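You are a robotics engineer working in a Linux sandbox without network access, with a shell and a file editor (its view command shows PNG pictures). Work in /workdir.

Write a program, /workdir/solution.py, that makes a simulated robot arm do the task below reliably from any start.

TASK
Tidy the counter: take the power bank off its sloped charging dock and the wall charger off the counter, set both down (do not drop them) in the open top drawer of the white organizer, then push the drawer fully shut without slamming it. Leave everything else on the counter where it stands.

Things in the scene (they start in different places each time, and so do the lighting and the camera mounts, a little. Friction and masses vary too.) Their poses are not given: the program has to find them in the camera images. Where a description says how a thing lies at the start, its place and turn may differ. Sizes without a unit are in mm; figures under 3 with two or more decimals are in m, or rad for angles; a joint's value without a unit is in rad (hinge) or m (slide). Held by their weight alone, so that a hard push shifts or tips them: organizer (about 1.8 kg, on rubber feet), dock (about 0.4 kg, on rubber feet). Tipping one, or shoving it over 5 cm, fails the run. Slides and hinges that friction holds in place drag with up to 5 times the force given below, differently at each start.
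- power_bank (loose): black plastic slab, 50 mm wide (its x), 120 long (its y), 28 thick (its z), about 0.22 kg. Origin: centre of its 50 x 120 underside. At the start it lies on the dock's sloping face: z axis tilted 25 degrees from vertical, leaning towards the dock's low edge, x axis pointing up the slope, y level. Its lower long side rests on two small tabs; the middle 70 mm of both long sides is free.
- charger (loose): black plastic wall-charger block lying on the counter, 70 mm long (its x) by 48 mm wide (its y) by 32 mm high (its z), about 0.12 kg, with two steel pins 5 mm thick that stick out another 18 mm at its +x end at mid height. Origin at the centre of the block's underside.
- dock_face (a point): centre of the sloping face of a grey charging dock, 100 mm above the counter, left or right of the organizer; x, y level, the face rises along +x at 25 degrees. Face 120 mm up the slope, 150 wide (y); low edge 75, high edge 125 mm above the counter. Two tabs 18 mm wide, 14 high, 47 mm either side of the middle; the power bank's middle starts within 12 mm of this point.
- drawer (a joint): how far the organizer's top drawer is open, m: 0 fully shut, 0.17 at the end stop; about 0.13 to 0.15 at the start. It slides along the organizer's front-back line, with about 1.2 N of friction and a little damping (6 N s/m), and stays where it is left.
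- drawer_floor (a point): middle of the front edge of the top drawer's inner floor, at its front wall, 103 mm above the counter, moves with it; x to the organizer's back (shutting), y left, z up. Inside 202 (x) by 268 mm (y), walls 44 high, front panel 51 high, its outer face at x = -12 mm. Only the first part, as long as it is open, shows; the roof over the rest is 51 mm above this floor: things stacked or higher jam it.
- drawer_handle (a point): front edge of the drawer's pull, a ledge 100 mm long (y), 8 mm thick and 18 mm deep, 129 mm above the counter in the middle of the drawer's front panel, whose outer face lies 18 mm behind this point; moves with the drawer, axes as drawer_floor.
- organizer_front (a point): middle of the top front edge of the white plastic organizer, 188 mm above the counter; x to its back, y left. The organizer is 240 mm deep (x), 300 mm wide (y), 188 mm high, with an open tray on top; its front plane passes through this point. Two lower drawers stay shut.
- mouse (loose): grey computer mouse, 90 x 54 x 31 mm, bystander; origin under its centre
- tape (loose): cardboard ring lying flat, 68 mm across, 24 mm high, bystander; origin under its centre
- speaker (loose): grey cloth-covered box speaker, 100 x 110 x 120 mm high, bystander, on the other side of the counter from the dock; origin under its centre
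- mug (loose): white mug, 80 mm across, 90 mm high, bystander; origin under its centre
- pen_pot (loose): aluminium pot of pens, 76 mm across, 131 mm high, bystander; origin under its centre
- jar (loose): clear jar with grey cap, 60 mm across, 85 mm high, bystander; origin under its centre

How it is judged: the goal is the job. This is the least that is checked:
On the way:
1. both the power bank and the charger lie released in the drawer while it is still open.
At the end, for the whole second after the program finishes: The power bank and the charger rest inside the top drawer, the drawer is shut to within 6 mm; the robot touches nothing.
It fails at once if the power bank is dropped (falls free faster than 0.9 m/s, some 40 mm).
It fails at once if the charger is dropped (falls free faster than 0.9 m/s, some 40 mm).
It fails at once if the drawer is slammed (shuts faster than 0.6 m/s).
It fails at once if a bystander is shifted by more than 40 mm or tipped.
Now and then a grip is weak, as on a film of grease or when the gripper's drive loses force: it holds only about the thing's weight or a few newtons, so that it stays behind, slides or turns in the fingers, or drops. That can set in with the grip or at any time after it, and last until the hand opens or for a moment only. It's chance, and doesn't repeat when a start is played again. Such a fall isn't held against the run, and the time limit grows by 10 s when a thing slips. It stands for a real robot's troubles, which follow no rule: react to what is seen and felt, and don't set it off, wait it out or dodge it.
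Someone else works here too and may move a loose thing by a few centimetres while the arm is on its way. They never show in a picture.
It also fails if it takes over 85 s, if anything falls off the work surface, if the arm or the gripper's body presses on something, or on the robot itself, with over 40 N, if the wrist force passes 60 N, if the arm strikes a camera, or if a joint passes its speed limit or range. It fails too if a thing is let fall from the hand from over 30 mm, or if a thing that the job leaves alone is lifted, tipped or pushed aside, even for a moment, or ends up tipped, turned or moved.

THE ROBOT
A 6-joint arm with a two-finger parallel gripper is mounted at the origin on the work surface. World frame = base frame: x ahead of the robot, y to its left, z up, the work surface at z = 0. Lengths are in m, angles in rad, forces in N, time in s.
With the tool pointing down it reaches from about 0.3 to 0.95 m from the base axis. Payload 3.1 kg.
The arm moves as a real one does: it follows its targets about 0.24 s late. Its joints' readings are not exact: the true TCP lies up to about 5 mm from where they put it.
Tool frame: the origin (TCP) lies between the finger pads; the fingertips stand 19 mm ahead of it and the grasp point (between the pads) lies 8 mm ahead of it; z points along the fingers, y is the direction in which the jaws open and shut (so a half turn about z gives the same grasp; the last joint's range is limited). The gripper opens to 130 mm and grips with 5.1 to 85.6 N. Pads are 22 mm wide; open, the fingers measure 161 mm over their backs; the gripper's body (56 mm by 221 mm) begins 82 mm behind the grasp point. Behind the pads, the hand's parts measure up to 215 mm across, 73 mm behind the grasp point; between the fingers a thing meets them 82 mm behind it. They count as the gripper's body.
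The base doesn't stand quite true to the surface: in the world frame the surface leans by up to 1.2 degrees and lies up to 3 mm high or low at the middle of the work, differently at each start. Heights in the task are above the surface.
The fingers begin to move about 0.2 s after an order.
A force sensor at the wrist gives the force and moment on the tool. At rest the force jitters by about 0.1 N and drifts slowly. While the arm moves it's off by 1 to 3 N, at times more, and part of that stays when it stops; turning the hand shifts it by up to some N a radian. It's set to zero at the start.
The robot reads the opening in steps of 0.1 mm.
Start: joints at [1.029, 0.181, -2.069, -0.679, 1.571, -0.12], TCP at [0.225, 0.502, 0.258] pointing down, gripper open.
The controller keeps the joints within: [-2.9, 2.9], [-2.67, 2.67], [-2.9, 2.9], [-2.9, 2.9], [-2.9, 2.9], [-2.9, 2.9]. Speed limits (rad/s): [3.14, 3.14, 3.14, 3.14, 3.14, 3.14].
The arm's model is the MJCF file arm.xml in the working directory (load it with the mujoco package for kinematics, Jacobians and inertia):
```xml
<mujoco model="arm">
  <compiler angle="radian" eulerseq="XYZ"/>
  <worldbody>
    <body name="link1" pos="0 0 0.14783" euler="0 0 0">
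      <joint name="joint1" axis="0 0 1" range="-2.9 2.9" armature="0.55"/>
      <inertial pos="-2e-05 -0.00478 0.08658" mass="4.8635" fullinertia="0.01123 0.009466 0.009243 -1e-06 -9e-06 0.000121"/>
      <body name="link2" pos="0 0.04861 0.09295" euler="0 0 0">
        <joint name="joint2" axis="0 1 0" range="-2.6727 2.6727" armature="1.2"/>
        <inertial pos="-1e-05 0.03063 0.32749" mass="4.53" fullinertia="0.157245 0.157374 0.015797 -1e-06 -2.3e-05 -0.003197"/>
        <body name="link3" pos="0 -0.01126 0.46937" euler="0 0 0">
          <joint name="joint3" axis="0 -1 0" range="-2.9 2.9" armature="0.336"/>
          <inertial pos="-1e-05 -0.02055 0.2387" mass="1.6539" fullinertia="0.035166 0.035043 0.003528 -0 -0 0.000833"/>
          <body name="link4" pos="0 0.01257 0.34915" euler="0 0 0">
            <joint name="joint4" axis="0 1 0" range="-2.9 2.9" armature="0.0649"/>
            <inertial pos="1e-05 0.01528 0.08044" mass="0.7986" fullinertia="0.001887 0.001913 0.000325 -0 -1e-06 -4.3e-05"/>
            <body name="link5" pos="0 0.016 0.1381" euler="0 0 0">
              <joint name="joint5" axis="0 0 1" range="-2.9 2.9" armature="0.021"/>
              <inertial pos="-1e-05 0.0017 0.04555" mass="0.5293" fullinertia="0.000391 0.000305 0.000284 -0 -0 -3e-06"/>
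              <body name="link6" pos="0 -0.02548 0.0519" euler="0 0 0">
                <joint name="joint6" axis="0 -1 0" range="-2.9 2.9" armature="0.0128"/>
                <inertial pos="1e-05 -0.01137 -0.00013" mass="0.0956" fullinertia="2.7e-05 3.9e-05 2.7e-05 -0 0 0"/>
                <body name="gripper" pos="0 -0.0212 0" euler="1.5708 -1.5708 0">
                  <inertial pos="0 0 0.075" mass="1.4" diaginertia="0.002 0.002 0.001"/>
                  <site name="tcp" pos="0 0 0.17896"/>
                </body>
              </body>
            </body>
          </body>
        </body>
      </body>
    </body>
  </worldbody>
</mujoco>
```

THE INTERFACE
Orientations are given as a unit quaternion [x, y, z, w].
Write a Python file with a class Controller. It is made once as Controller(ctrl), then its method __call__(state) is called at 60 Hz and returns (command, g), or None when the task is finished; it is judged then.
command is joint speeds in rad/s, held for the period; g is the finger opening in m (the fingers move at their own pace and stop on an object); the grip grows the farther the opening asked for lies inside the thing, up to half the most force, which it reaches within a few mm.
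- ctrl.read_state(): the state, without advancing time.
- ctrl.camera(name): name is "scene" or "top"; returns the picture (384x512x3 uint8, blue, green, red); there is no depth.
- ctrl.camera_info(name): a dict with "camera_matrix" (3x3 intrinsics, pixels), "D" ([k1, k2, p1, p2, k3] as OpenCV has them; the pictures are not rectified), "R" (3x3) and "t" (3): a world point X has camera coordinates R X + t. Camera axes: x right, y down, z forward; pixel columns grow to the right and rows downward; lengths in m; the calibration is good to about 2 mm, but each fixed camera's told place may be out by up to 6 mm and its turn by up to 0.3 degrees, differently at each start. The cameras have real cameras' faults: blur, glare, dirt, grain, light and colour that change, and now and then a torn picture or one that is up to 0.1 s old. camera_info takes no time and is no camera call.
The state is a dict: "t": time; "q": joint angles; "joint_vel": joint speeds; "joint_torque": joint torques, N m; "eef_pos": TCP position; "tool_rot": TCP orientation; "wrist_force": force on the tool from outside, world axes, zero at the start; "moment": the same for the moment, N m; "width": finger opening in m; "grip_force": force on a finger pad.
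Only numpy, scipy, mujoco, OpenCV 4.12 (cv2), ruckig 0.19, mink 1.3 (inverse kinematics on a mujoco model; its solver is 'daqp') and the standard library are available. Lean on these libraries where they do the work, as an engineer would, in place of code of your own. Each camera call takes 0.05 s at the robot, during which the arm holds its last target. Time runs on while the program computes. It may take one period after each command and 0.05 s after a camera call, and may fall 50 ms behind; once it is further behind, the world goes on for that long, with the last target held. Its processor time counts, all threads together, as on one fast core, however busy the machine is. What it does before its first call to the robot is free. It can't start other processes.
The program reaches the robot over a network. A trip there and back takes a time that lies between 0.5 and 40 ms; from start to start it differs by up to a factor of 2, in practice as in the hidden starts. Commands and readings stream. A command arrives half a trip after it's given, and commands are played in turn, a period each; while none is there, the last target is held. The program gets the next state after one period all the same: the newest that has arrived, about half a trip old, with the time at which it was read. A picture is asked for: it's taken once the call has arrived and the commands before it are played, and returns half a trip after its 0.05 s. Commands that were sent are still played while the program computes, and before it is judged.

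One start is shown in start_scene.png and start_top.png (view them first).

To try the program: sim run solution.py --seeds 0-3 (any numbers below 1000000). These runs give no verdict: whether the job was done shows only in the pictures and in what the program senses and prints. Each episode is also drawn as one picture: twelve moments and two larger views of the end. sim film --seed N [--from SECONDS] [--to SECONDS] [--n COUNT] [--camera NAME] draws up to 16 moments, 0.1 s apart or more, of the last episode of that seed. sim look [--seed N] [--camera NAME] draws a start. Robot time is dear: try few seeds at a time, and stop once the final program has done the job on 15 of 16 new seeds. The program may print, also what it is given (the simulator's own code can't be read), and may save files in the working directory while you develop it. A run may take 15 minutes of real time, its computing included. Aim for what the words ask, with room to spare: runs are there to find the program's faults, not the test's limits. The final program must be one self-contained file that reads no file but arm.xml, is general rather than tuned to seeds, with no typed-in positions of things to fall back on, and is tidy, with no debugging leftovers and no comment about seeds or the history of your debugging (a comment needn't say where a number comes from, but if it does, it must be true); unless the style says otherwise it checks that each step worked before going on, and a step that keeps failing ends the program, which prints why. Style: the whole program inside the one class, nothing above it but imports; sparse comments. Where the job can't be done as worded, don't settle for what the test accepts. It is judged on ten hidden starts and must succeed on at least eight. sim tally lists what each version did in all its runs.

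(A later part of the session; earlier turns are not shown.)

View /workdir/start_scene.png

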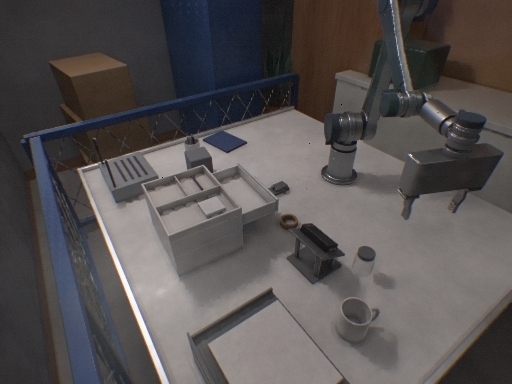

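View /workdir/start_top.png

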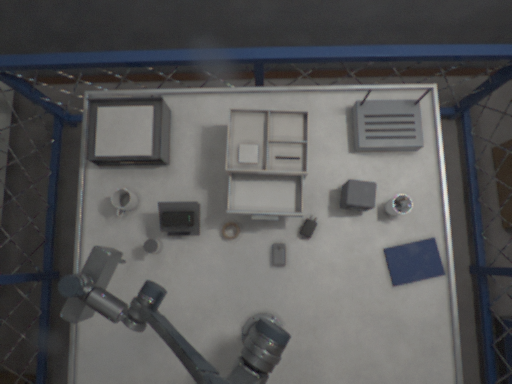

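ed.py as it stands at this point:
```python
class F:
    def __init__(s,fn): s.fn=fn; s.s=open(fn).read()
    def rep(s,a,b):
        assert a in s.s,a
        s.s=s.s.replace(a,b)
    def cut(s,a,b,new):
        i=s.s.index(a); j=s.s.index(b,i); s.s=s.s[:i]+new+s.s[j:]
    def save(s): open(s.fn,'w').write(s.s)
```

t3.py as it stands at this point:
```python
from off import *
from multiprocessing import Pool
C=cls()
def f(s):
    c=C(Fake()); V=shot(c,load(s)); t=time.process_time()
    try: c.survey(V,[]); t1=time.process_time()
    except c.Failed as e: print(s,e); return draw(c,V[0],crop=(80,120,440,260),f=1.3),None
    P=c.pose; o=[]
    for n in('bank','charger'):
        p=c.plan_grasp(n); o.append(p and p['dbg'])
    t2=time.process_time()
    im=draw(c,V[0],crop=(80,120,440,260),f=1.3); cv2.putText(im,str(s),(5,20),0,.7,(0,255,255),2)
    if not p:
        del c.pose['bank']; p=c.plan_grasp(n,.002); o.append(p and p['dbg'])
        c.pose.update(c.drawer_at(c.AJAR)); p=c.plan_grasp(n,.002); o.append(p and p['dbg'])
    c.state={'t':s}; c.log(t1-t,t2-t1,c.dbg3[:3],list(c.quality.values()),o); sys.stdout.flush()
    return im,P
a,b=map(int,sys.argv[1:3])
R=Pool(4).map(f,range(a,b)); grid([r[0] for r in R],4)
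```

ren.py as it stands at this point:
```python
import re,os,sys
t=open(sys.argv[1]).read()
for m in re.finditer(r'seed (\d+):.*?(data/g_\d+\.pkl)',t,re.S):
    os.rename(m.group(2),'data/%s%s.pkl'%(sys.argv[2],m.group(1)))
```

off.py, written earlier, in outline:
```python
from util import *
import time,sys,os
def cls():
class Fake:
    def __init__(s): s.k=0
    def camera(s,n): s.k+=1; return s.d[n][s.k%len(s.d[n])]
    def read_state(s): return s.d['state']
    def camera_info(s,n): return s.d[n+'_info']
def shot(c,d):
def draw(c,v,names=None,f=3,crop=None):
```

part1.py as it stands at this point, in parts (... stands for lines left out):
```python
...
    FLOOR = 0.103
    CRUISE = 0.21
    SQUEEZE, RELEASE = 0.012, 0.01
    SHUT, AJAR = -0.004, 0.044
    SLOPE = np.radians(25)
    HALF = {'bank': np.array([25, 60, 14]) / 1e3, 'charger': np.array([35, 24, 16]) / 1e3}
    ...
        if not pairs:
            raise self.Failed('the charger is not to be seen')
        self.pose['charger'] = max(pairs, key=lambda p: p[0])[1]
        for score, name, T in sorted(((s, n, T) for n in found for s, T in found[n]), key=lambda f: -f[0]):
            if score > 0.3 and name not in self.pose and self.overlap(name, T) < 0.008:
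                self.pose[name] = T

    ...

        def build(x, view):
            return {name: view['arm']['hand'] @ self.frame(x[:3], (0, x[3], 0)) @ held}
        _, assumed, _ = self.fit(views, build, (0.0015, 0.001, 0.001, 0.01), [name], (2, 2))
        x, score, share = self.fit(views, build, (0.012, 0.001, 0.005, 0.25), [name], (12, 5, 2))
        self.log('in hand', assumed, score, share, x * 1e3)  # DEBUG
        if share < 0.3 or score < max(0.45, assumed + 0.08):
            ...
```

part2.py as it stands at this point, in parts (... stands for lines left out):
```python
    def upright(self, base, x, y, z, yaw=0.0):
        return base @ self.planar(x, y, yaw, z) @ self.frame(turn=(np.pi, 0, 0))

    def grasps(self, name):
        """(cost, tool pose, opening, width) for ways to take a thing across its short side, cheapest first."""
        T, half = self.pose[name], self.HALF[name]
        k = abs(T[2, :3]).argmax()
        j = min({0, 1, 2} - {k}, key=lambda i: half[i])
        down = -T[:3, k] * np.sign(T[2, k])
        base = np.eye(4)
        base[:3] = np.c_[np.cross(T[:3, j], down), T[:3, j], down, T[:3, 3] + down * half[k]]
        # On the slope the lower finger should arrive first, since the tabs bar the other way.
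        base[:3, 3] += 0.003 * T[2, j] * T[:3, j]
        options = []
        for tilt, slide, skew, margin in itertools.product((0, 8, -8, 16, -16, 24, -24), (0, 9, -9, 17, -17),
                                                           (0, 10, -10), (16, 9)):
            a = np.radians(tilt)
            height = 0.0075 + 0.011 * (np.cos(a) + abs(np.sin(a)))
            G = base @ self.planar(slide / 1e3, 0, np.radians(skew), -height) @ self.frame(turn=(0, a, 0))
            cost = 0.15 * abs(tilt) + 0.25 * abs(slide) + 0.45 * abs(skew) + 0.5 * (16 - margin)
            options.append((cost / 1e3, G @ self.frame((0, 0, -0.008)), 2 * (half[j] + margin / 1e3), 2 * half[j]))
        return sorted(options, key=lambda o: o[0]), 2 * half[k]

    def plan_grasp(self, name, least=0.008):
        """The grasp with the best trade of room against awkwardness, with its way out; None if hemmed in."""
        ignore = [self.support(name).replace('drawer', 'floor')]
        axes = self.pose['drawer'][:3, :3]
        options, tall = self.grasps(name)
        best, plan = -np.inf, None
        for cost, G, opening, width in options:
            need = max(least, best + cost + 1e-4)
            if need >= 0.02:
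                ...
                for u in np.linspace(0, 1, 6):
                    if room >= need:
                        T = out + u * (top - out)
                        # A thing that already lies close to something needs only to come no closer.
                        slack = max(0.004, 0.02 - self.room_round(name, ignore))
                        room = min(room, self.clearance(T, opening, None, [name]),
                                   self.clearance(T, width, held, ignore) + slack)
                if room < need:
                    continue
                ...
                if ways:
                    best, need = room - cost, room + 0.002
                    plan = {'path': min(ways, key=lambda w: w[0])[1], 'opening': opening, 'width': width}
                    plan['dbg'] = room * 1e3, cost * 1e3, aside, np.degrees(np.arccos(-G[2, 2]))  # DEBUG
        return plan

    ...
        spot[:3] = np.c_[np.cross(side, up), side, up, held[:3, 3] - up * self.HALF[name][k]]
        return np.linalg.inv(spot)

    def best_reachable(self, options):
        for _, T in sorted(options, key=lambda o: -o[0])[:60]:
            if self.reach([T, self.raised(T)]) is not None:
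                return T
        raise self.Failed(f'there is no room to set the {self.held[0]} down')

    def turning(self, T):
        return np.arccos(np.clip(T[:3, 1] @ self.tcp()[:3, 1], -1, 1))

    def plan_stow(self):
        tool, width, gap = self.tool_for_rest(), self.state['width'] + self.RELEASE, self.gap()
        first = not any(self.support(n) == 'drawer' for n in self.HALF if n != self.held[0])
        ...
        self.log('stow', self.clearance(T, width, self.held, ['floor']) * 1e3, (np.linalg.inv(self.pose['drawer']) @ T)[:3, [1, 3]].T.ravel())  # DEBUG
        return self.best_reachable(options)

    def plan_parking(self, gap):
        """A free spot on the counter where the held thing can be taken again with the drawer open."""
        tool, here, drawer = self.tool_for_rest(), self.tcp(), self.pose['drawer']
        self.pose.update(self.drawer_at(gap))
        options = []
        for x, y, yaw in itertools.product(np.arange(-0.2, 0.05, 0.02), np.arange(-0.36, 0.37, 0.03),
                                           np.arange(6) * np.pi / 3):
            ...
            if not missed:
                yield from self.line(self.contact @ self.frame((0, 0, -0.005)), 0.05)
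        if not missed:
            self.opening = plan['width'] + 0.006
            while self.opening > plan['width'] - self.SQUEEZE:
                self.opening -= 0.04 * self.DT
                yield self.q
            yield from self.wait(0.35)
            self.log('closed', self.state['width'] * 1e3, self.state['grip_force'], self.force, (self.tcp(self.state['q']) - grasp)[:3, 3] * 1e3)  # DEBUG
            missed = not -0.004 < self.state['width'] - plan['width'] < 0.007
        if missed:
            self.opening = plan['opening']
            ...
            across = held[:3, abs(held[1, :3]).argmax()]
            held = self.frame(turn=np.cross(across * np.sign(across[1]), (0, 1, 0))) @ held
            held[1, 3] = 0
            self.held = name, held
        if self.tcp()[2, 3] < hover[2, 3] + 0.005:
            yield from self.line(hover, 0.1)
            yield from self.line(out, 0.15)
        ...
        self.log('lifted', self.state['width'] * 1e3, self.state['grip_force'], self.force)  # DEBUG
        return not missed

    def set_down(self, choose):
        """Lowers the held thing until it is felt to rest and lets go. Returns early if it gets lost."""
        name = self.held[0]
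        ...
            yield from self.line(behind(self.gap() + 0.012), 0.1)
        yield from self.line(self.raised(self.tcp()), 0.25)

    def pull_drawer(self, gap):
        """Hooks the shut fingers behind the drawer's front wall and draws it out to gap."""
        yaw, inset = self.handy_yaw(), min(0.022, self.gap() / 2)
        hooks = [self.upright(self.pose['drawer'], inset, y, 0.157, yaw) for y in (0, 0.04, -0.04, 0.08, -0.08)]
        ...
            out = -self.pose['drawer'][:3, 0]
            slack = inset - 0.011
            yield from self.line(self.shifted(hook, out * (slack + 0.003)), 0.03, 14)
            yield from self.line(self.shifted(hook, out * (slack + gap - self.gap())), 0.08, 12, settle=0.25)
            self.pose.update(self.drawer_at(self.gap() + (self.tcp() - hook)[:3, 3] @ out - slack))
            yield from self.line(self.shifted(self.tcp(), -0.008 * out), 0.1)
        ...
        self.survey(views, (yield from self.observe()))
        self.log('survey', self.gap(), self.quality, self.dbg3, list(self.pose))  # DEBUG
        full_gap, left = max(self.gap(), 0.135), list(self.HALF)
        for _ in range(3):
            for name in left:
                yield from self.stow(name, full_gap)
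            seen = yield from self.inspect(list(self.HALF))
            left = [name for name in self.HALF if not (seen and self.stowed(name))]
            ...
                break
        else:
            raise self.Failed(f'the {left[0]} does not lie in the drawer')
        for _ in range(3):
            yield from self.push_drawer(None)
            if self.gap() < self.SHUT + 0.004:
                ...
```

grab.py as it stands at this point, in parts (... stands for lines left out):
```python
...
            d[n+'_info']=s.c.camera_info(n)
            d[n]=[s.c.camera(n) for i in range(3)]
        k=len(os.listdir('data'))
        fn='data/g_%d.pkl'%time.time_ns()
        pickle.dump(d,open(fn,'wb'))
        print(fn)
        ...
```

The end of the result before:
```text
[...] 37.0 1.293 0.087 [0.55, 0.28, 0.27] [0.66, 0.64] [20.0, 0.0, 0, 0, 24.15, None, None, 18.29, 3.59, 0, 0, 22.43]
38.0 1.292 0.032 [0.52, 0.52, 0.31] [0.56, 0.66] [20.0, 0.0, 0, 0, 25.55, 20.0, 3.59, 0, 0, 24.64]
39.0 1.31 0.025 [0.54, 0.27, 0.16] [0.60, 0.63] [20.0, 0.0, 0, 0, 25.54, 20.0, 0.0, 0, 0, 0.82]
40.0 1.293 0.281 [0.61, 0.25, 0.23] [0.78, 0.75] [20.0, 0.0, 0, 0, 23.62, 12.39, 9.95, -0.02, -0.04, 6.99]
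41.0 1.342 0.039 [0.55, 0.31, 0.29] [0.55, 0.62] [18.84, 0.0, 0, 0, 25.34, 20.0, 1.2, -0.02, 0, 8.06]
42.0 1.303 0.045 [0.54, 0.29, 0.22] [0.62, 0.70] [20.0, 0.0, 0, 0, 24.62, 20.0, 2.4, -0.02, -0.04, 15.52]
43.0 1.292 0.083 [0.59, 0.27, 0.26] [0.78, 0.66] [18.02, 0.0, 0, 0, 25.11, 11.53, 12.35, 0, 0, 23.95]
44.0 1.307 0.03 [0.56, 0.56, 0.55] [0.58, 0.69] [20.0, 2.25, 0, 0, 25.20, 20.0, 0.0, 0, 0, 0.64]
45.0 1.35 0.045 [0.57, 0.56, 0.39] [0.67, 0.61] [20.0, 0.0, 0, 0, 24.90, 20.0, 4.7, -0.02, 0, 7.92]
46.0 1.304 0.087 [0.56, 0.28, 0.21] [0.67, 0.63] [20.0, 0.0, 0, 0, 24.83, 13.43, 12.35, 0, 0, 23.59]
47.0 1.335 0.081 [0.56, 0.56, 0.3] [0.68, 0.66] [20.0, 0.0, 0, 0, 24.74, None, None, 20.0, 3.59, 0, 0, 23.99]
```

View /workdir/pics/z.png

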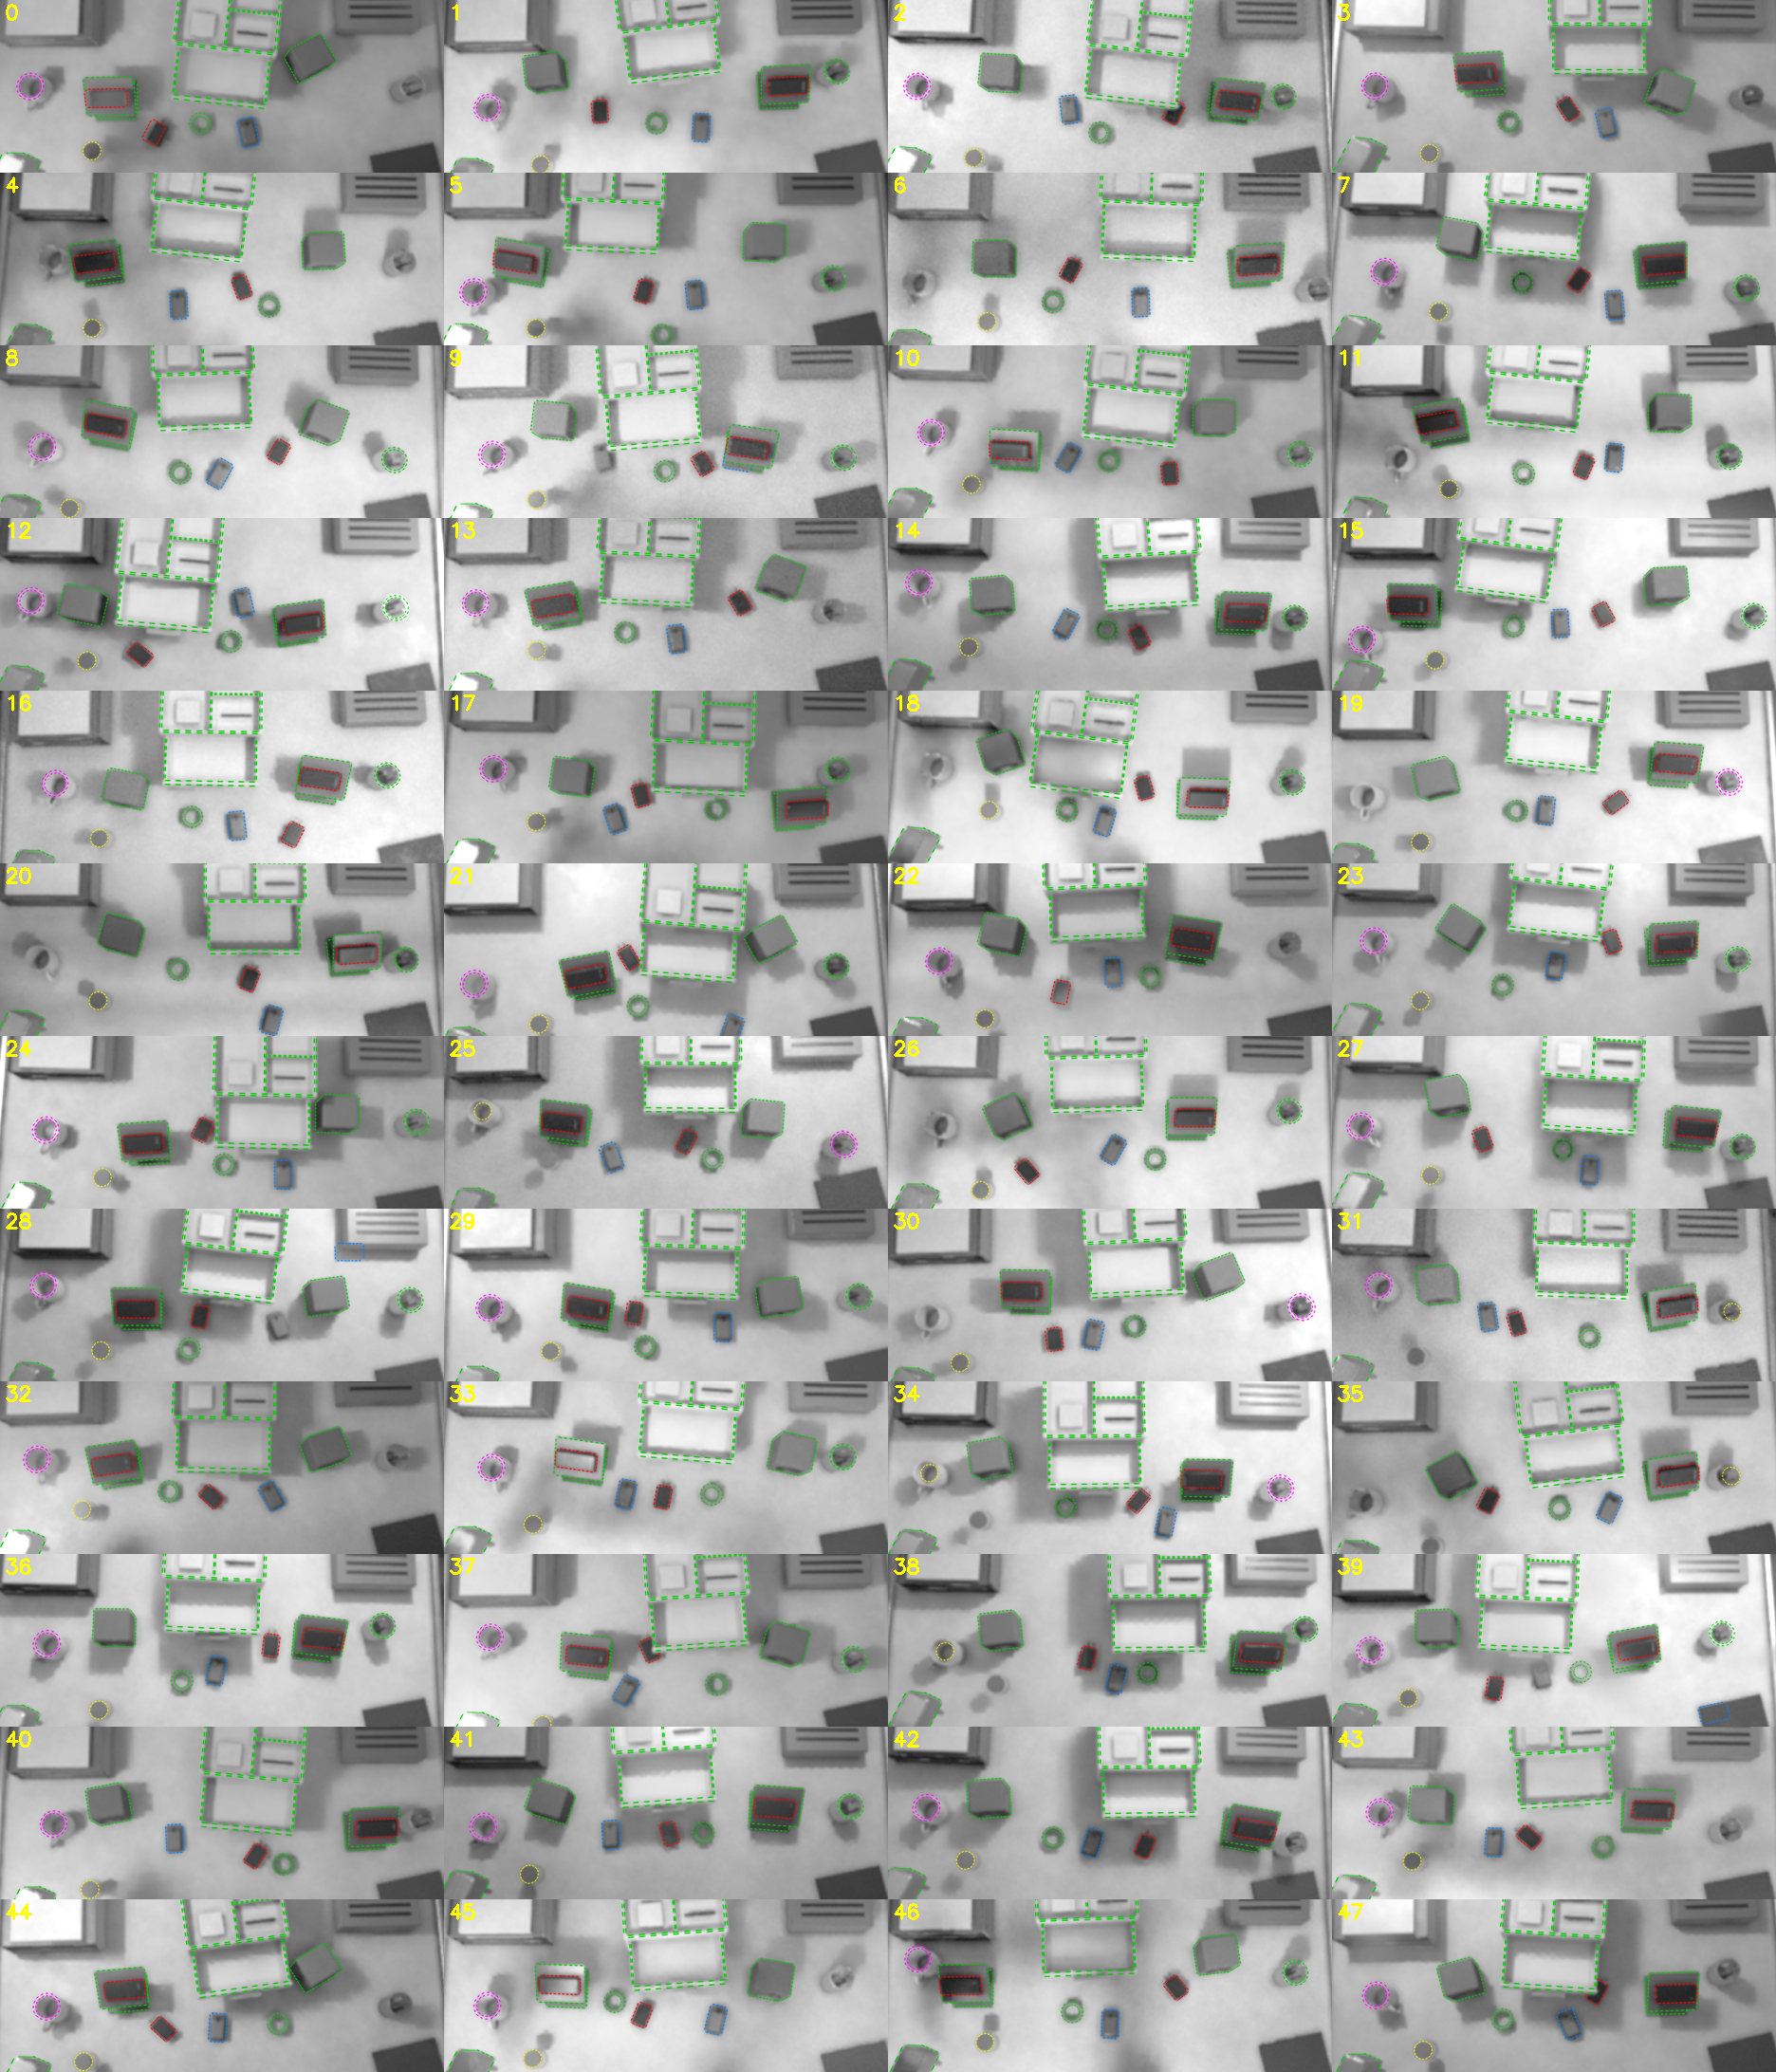

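```bash
cd /workdir; python - <<'E'
from ed import F
f=F('part1.py')
f.rep("    }\n    # Radii","    }\n    # Glare can make a bystander lose to a look-alike, so the runners-up are kept clear of too.\n    PARTS.update(like_mouse=PARTS['mouse'], like_jar=PARTS['jar'])\n    # Radii")
f.rep("""        for score, name, T in sorted(""","""        found['like_mouse'] = [(s - 0.28, T) for s, T in found['mouse']]
        found['like_jar'] = [(s - 0.1, T) for s, T in found['jar']]
        for score, name, T in sorted(""")
f.rep("self.overlap(name, T) < 0.008:","self.overlap(name, T) < 0.003:")
f.rep("""        _, assumed, _ = self.fit(views, build, (0.0015, 0.001, 0.001, 0.01), [name], (2, 2))
        x, score, share = self.fit(views, build, (0.012, 0.001,""","""        play = max(0.001, self.state['width'] / 2 - abs(held[1, :3]) @ self.HALF[name])
        _, assumed, _ = self.fit(views, build, (0.001, play, 0.001, 0.01), [name], (5, 2))
        x, score, share = self.fit(views, build, (0.012, play,""")
f.save()
f=F('part2.py')
f.cut("    def grasps(","    def plan_grasp",'''    def grasps(self, name):
        """(cost, tool pose, opening, width) for ways to take a thing, cheapest first, and its height."""
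        T, half = self.pose[name], self.HALF[name]
        k = abs(T[2, :3]).argmax()
        down = -T[:3, k] * np.sign(T[2, k])
        options = []
        for j in {0, 1, 2} - {k} - set(np.flatnonzero(half > 0.05)):
            by_pins = name == 'charger' and j == 0
            base = np.eye(4)
            base[:3] = np.c_[np.cross(T[:3, j], down), T[:3, j], down, T[:3, 3] + down * half[k]]
            # On the slope the lower finger should arrive first, since the tabs bar the other way.
            base[:3, 3] += 0.005 * T[2, j] * T[:3, j]
            ways = ((0,), (0,), (29,)) if by_pins else ((0, 9, -9, 17, -17), (0, 10, -10), (16, 9))
            for tilt, slide, skew, margin in itertools.product(range(-32, 33, 8), *ways):
                a = np.radians(tilt)
                height = 0.0075 + 0.011 * (np.cos(a) + abs(np.sin(a)))
                G = base @ self.planar(slide / 1e3, 0, np.radians(skew), -height) @ self.frame(turn=(0, a, 0))
                cost = 0.007 * tilt ** 2 + 0.3 * abs(slide) + 0.5 * abs(skew) + 3.5 * (margin < 16) + 7 * by_pins
                options.append((cost / 1e3, G @ self.frame((0, 0, -0.008)), 2 * half[j] + margin / 500, 2 * half[j]))
        return sorted(options, key=lambda o: o[0]), 2 * half[k]

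''')
f.rep("""                        # A thing that already lies close to something needs only to come no closer.
                        slack = max(0.004, 0.02 - self.room_round(name, ignore))
""","")
f.rep("""        best, plan = -np.inf, None
""","""        # A thing that already lies close to something needs only to come no closer.
        slack = max(0.002, 0.014 - self.room_round(name, ignore))
        best, plan = -np.inf, None
""")
f.rep("aside, np.degrees(np.arccos(-G[2, 2]))","aside, np.degrees(np.arccos(-G[2, 2])), round(width * 1e3)")
f.cut("    def best_reachable","    def turning",'''    def best_reachable(self, options):
        ranked = [T for _, T in sorted(options, key=lambda o: -o[0])[:60]]
        return next((T for T in ranked if self.reach([T, self.raised(T)]) is not None), None)

''')
f.cut("    def plan_stow","    def plan_parking",'''    def plan_stow(self, least):
        tool, width, gap = self.tool_for_rest(), self.state['width'] + self.RELEASE, self.gap()
        first = not any(self.support(n) == 'drawer' for n in self.HALF if n != self.held[0])
        options = []
        for skew in np.radians((0, 22, 45, 68)):
            for x, y, side, yaw in itertools.product((-0.012, -0.006, 0, 0.006), np.arange(0.036, 0.1, 0.006),
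                                                     (1, -1), np.arange(4) * np.pi / 2 + skew):
                T = self.pose['drawer'] @ self.planar(gap / 2 + x, side * y, yaw, self.FLOOR) @ tool
                room = self.clearance(T, width, self.held, ['floor'], 0.013)
                if room > least:
                    room = min(room, self.clearance(self.shifted(T, (0, 0, 0.035)), width, self.held))
                if room > least:
                    # The first thing goes to one side, to leave room for the second.
                    liking = 0.06 * first * y - 0.02 * abs(x) - 0.0005 * self.turning(T) - 0.002 * (skew > 0)
                    options.append((room + liking, T))
            if options and first:
                break
        return self.best_reachable(options)

    def plan_set_down(self):
        """Into the drawer if the thing fits there as it is held, else onto the counter for a new grip."""
        goal = self.plan_stow(0.0045) if self.gap() > self.WIDE else None
        if goal is None:
            goal = self.plan_parking()
        if goal is None:
            raise self.Failed(f'there is no room to set the {self.held[0]} down')
        self.log('goal', self.clearance(goal, self.state['width'] + self.RELEASE, self.held, ['floor', 'counter']) * 1e3, (np.linalg.inv(self.pose['drawer']) @ goal)[:3, [1, 3]].T.ravel())  # DEBUG
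        return goal

''')
f.rep("def plan_parking(self, gap)","def plan_parking(self)"); f.rep("self.pose.update(self.drawer_at(gap))\n        options","self.pose.update(self.drawer_at(max(self.gap(), self.OPEN)))\n        options")
f.rep("def set_down(self, choose)","def set_down(self)"); f.rep("choose()","self.plan_set_down()")
f.rep("""            self.opening = plan['width'] + 0.006
            while self.opening > plan['width'] - self.SQUEEZE:
                self.opening -= 0.04 * self.DT
                yield self.q
            yield from self.wait(0.35)
""","""            while self.opening > plan['width'] - self.SQUEEZE:
                self.opening -= 0.07 * self.DT
                yield self.q
            yield from self.wait(0.3)
""")
f.rep("missed = not -0.004 < self.state['width'] - plan['width'] < 0.007","excess = self.state['width'] - plan['width']\n            missed = not -0.004 < excess < (0.023 if plan['width'] > 0.06 else 0.008)")
f.rep("            self.held = name, held\n","            self.held, self.opening = (name, held), self.state['width'] - self.SQUEEZE\n")
f.cut("    def stow(","        for _ in range(3):\n            for name in left",'''    def stow(self, name):
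        for _ in range(8):
            plan = self.plan_grasp(name)
            seen = yield from self.inspect([name], plan and plan['path'][0])
            if seen and self.stowed(name):
                return
            drawer_open = self.gap() > self.WIDE
            may_hinder = drawer_open and (not seen or self.support(name) == 'counter')
            plan = seen and self.plan_grasp(name, 0.008 if may_hinder else 0.002)
            if not plan and may_hinder:
                yield from self.push_drawer(self.AJAR)
            elif not plan:
                raise self.Failed(f'the {name} is ' + ('out of reach' if seen else 'not to be seen'))
            elif (yield from self.pick(name, plan)):
                yield from self.set_down()
                if self.held:
                    print(f'The {name} slipped out of the fingers.')
                    self.held, self.opening = None, plan['opening']
                elif self.stowed(name):
                    return
                elif not drawer_open:
                    yield from self.pull_drawer()
        raise self.Failed(f'the {name} could not be put into the drawer')

    def job(self):
        self.home = self.tcp()
        views = self.look()
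        yield from self.travel(self.upright(np.eye(4), 0.39, 0, 0.25))
        self.survey(views, (yield from self.observe()))
        self.log('survey', self.gap(), self.quality, self.dbg3, [n for n in self.BYSTANDERS if n not in self.pose])  # DEBUG
        # Held lengthwise, the charger needs the room of the empty drawer.
        plan = self.plan_grasp('charger')
        left = ['charger', 'bank'] if plan and plan['width'] > 0.06 else ['bank', 'charger']
''')
f.rep("self.stow(name, full_gap)","self.stow(name)")
f.rep("def pull_drawer(self, gap)","def pull_drawer(self)"); f.rep("draws it out to gap","draws it out"); f.rep("slack + gap - self.gap()","slack + self.OPEN - self.gap()")
f.save()
f=F('part1.py'); f.rep("SHUT, AJAR = -0.004, 0.044","SHUT, AJAR, WIDE, OPEN = -0.004, 0.044, 0.11, 0.14"); f.save()
E
cat > mk.sh <<'E'
cat part1.py part2.py > dev.py
cat >> dev.py <<'X'

import pickle, time
_look = Controller.look; _call = Controller.__call__
def look(self):
    v = _look(self); self.__dict__.setdefault('rec', []).append((self.state['t'], [{k: x[k] for k in ('name', 'arm', 'image', 'blueness')} for x in v], dict(self.pose), self.held)); return v
def call(self, st):
    f = np.linalg.norm(st['wrist_force'])
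    if f > 14 and st['t'] > self.__dict__.get('ft', 0) + 0.5: self.ft = st['t']; print('%.1f FORCE' % st['t'], np.round(st['wrist_force'], 1))
    r = _call(self, st)
    if r is None:
        V = self.look(); g = self.gap()
        self.find_drawer(V, [-0.004]); o = self.pose['organizer']
        x = self.fit(V, lambda x, _: {'organizer': o @ self.planar(*x)}, [.005, .005, .02], ['organizer'])[0]
        self.log('END gap seen', self.gap() * 1e3, 'org moved', x * 1e3, {n: round(1e3 * np.linalg.norm((self.refit(V, n)[2] - self.refit(self.first_views, n)[2])[:3, 3])) for n in ('mouse', 'tape', 'speaker') if n in self.pose})
        fn = 'data/g_%d.pkl' % time.time_ns(); pickle.dump((self.rec, self.camera, self.lens, self.quality), open(fn, 'wb')); print(fn)
    return r
Controller.look = look; Controller.__call__ = call
X
cat part1.py part2.py | grep -v '# DEBUG' | sed -e :a -e '/^\n*$/{$d;N;ba' -e '}' > solution.py
E
sh mk.sh; export OMP_NUM_THREADS=1; python t3.py 0 48 | sort -n | tr -d '()' | grep -E "None| 70"| cut -d' ' -f1,16-; sim run dev.py --seeds 1-2 | tee r.log; python ren.py r.log r
```

```text
2.0 2.0, 11.03, -0.02, 0, 24.04, 70, 20.0, 1.79, 0, 0, 15.35, 48]
7.0 8.79, -0.02, 0, 17.12, 70]
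9.0 4.48, 15.23, 0, 0, 22.91, 48, 20.0, 7.0, 0, 0, 1.09, 70]
12.0 8.79, 0, 0, 16.61, 70]
13.0 7.0, 0, 0, 1.06, 70]
17.0 8.79, 0, 0, 15.20, 70]
18.0 8.79, 0, 0, 16.18, 70]
19.0 7.0, 0, 0, 0.59, 70]
21.0 None, 16.78, 7.0, 0, 0, 1.02, 70]
23.0 11.03, 0, 0, 23.44, 70]
24.0 None, 9.56, 0.0, -0.02, 0, 0.50, 48]
29.0 5.56, 9.03, -0.02, 0, 23.48, 48, 12.97, 7.0, 0, 0, 1.10, 70]
31.0 7.0, 0, 0, 1.15, 70]
32.0 None, 20.0, 0.0, 0, 0, 0.24, 48]
34.0 8.79, -0.02, 0, 16.01, 70]
35.0 7.0, 0, 0, 0.60, 70]
36.0 7.0, 0, 0, 0.86, 70]
37.0 3.41, 11.03, -0.05, 0, 25.00, 70, 18.27, 4.03, 0, 0, 22.43, 48]
40.0 None, 19.20, 6.19, 0, 0, 1.43, 48]
43.0 7.44, 0, 0, 8.20, 70]
46.0 7.0, 0, 0, 0.56, 70]
47.0 6.77, 11.03, -0.05, 0, 23.51, 70, 20.0, 4.03, 0, 0, 23.99, 48]
seed 1: ran (42.59 s, 1.89 s of it while the program computed)
  peaks (forces smoothed over 0.04 s; joint_speed as a share of its limit): {'wrist_N': 17.67, 'joint_speed': 0.65}
  printed:
    2.6 survey 0.133 {'bank': (0.70), 'charger': (0.65)} [0.61, 0.61, 0.27, 0.26, 0.21] []
    6.1 refit bank 0.705 0.704 1.0 [-0.039  0.545 -0.011] -0.799
    6.1 pick bank (20.0, 0.0, (0, 0), (23.90), 50) [ 0.538 -0.382  0.107]
    8.3 hover 0.678 1.0 0.657 [-1.284 -0.736 -0.578]
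    9.8 contact [-2.49  0.6   3.14] to go [ 0.665  0.157 -1.573]
    11.2 closed 49.79 42.8 [-2.39  1.22 -0.45] [-2.97 -0.27  5.86]
    12.3 lifted 49.79 42.8 [-1.42  1.45 -2.04]
    12.3 goal 0.0 [-1.     0.    -0.     0.055 -0.06   0.13 ]
    14.2 in hand 0.565 0.627 0.933 [  1.31  -1.59   7.54 -39.66]
    16.3 contact [-0.47 -0.38  2.96] to go [ -0.57  -0.1  -25.15]
    16.4 down True [0.57 0.1  5.45] 49.79 42.8
    19.3 refit charger 0.668 0.655 1.0 [ 0.091 -0.565 -0.   ] -0.962
    19.3 pick charger (20.0, 0.0, (0, 0), (1.10), 48) [0.48  0.206 0.011]
    22.1 hover 0.684 0.864 0.552 [-2.93  3.33  0.05]
    24.8 closed 48.17 42.26 [-0.679 -0.205  0.26 ] [ 0.065 -0.389 -0.077]
    26.3 lifted 48.17 42.26 [-0.149  0.162 -0.652]
    26.3 goal 13.9 [ 0.    -1.     0.     0.067  0.054  0.13 ]
    28.2 in hand 0.446 0.47 0.727 [-3.1  -0.82  2.64  4.69]
    30.6 contact [-0.76  0.04  3.09] to go [ -0.45   0.29 -21.91]
    30.7 down True [ 0.45 -0.29  2.21] 48.17 42.29
    33.5 refit bank 0.732 0.704 1.0 [ 5.95  1.4  -0.12] -0.584
    33.5 refit charger 0.631 0.655 1.0 [ 3.04  1.25 -0.06] -0.741
    39.3 FORCE [-10.7   0.1   9.6]
    39.3 contact [-5.45 -0.19  4.35] to go [10.65  0.99 -0.39]
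    39.4 pushed True -1.304
    Both things are in the drawer and it is shut.
    40.9 END gap seen -4.0 org moved [-0.194  0.136 -1.245] {'mouse': 0, 'tape': 1, 'speaker': 0}
    data/g_1799217491839841696.pkl
seed 2: stopped at 85.00 s: out of time (85.0 s, 3.48 s of it while the program computed)
  peaks (forces smoothed over 0.04 s; joint_speed as a share of its limit): {'wrist_N': 22.57, 'joint_speed': 0.69}; upsets: ['organizer was moved 19 mm at 45.1 s']
  printed:
    2.6 survey 0.139 {'bank': (0.72), 'charger': (0.64)} [0.59, 0.56, 0.22, 0.2, 0.15] ['pen_pot']
    6.2 refit bank 0.719 0.723 1.0 [-1.75 -6.85 -0.52] -0.804
    6.2 pick bank (20.0, 0.0, (0, 0), (24.44), 50) [ 0.495 -0.418  0.094]
    8.4 hover 0.722 1.0 0.695 [1.008 0.101 0.453]
    9.8 contact [-3.35  0.8   3.73] to go [ 1.92  0.35 -4.74]
    11.2 closed 49.79 42.73 [ 2.47 -0.97  3.64] [-2.48  0.59 10.8 ]
    12.3 lifted 49.79 42.72 [-0.121 -0.548 -1.241]
    12.3 goal 10.49 [-1.     0.     0.     0.057  0.06   0.13 ]
    14.3 in hand 0.316 0.7 0.933 [ -9.16  -0.61   5.85 -53.22]
    14.3 goal 11.68 [-1.     0.     0.     0.063  0.051  0.136]
    16.8 contact [-0.77 -0.94  2.68] to go [ -0.49  -0.09 -25.35]
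    16.9 down True [0.49 0.09 5.65] 49.79 42.73
    20.1 refit charger 0.656 0.649 0.727 [0.14  0.288 0.001] -0.678
    24.4 pushed False 44.0
    27.2 refit charger 0.599 0.649 1.0 [-0.904  0.611  0.012] -0.68
    27.2 pick charger (20.0, 0.44, (0, 0), (7.38), 48) [ 0.468 -0.226  0.007]
    30.0 hover 0.754 0.409 0.701 [0.819 1.829 0.004]
    32.6 closed 47.95 42.55 [-0.711 -0.099  0.358] [-0.027 -0.005 -0.071]
    34.2 lifted 47.95 42.54 [0.362 0.29  0.012]
    34.2 goal 20.0 [ 0.    -1.     0.    -0.174 -0.15   0.028]
    35.9 in hand 0.473 0.592 0.864 [ -5.02   0.2    3.65 -41.24]
    35.9 goal 20.0 [ 0.    -1.     0.    -0.169 -0.15   0.032]
    40.9 contact [0.23 0.46 3.08] to go [ -0.68   0.66 -14.83]
    41.0 down True [ 0.68 -0.66 -4.87] 47.95 42.55
    45.1 FORCE [-2.4  4.5 14.9]
    45.1 contact [-1.45  1.96  7.29] to go [ -0.99   0.15 -14.36]
    47.4 refit charger 0.606 0.649 1.0 [ 4.17  1.8  -0.03] -0.899
    47.4 pick charger (20.0, 0.0, (0, 0), (0.62), 48) [ 0.398 -0.216  0.007]
    50.2 hover 0.684 0.864 0.689 [0.267 1.094 0.004]
    52.9 closed 47.84 42.73 [-0.861 -0.636  1.238] [-0.327 -0.454 -0.022]
    54.4 lifted 47.84 42.73 [ 0.277 -0.798 -0.797]
    54.4 goal 20.0 [ 0.    -1.    -0.    -0.2   -0.15   0.026]
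    55.9 in hand 0.465 0.598 0.864 [ -2.28   0.14   6.16 130.64]
    55.9 goal 20.0 [ 0.    -1.    -0.    -0.217 -0.15   0.032]
    60.8 contact [-0.19  0.43  3.37] to go [ -0.12   0.18 -18.04]
    60.9 down True [ 0.121 -0.176 -1.656] 47.84 42.73
    65.1 contact [-2.75 -0.41  6.67] to go [-0.79  0.31 -3.93]
    68.3 refit charger 0.604 0.649 1.0 [ 2.2   1.77 -0.01] -0.877
    68.3 pick charger (20.0, 0.0, (0, 0), (0.62), 48) [ 0.356 -0.212  0.008]
    71.1 hover 0.702 0.864 0.673 [0.43 3.32 0.02]
    73.8 closed 47.84 42.75 [-0.562 -0.516  0.304] [-0.384 -0.449 -0.031]
    75.4 lifted 47.84 42.75 [-0.64   0.235 -0.132]
    75.4 goal 20.0 [ 0.    -1.     0.    -0.221 -0.15   0.027]
    76.6 in hand 0.383 0.584 0.864 [-0.63 -0.12  6.6  50.43]
    76.6 goal 20.0 [ 0.    -1.     0.    -0.22  -0.15   0.033]
    81.6 contact [0.03 1.08 2.82] to go [  0.25  -0.19 -15.25]
    81.7 down True [-0.25  0.19 -4.45] 47.84 42.75
seed 1 drawn, picture: /workdir/pics/film_53_1.png
seed 2 drawn, picture: /workdir/pics/film_53_2.png
2 run
```

View /workdir/pics/film_53_1.png

```bash
cd /workdir; cat > v.py <<'E'
from off import *
c=cls()(Fake()); rec,c.camera,c.lens,c.quality=pickle.load(open(f'data/r{sys.argv[1]}.pkl','rb'))
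ims=[]
for k in map(int,sys.argv[2:]):
    t,V,c.pose,held=rec[k]
    for v in V:
        if held: c.pose[held[0]]=v['arm']['hand']@held[1]
        im=draw(c,v,f=5); uv=c.project(v['name'],c.apply(v['arm']['hand'],[0,0,-.0]))*5
        im=cv2.getRectSubPix(im,(480,480),tuple(map(float,uv))); cv2.putText(im,'%.1f'%t,(5,20),0,.7,(0,255,255),2); ims.append(im)
print([round(r[0],1) for r in rec]); grid(ims,4)
E
python v.py 1 3 4 6 7 8 9
```

View /workdir/pics/z.png

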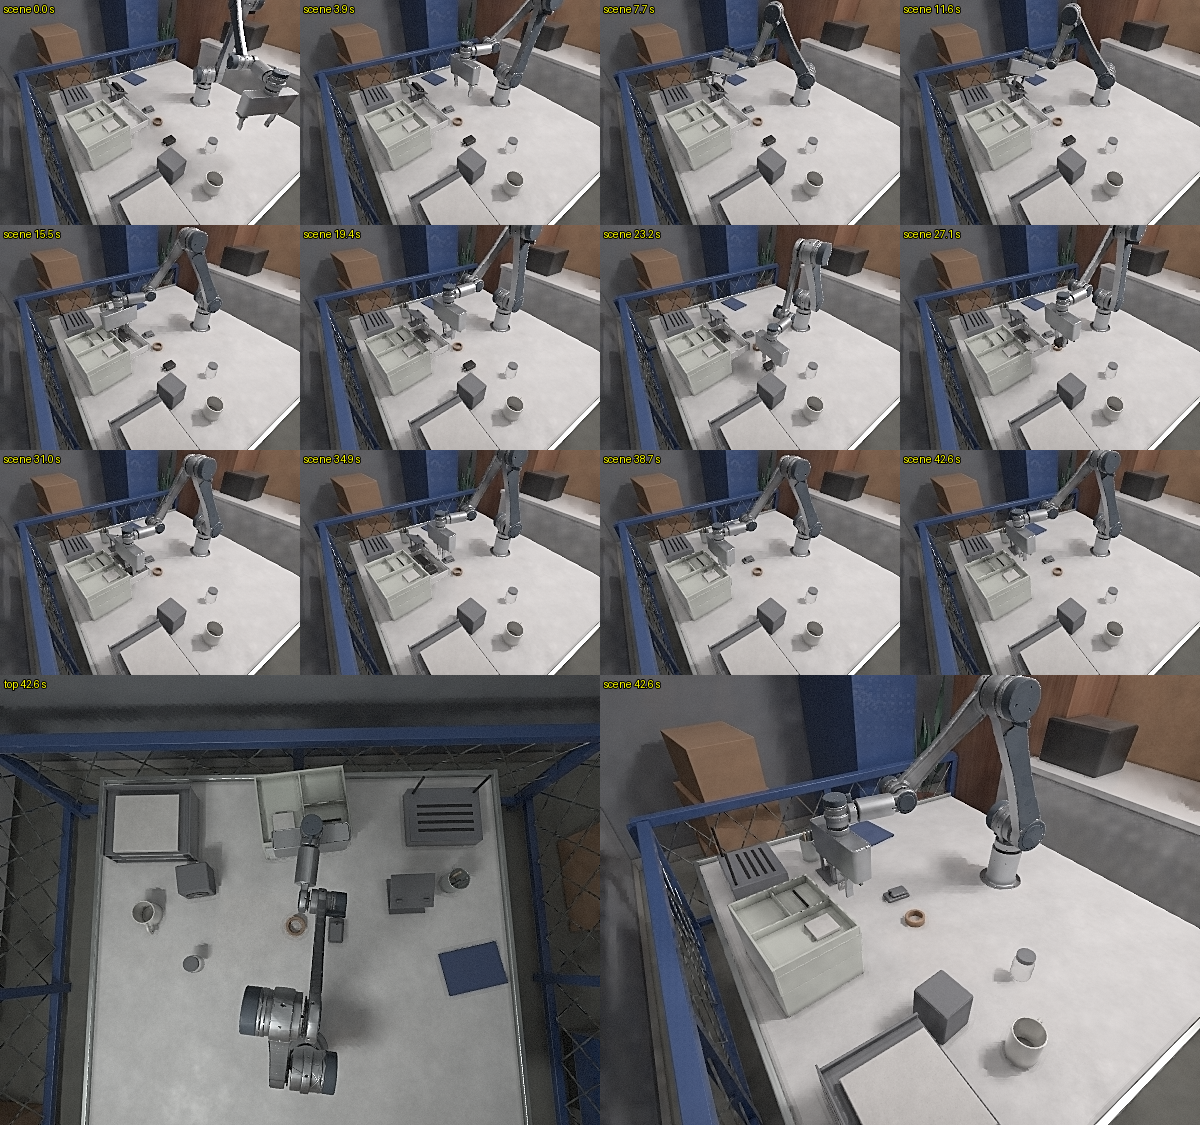

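```text
[0.0, 2.2, 5.7, 7.9, 13.9, 19.0, 21.8, 27.9, 33.1, 40.9]
```

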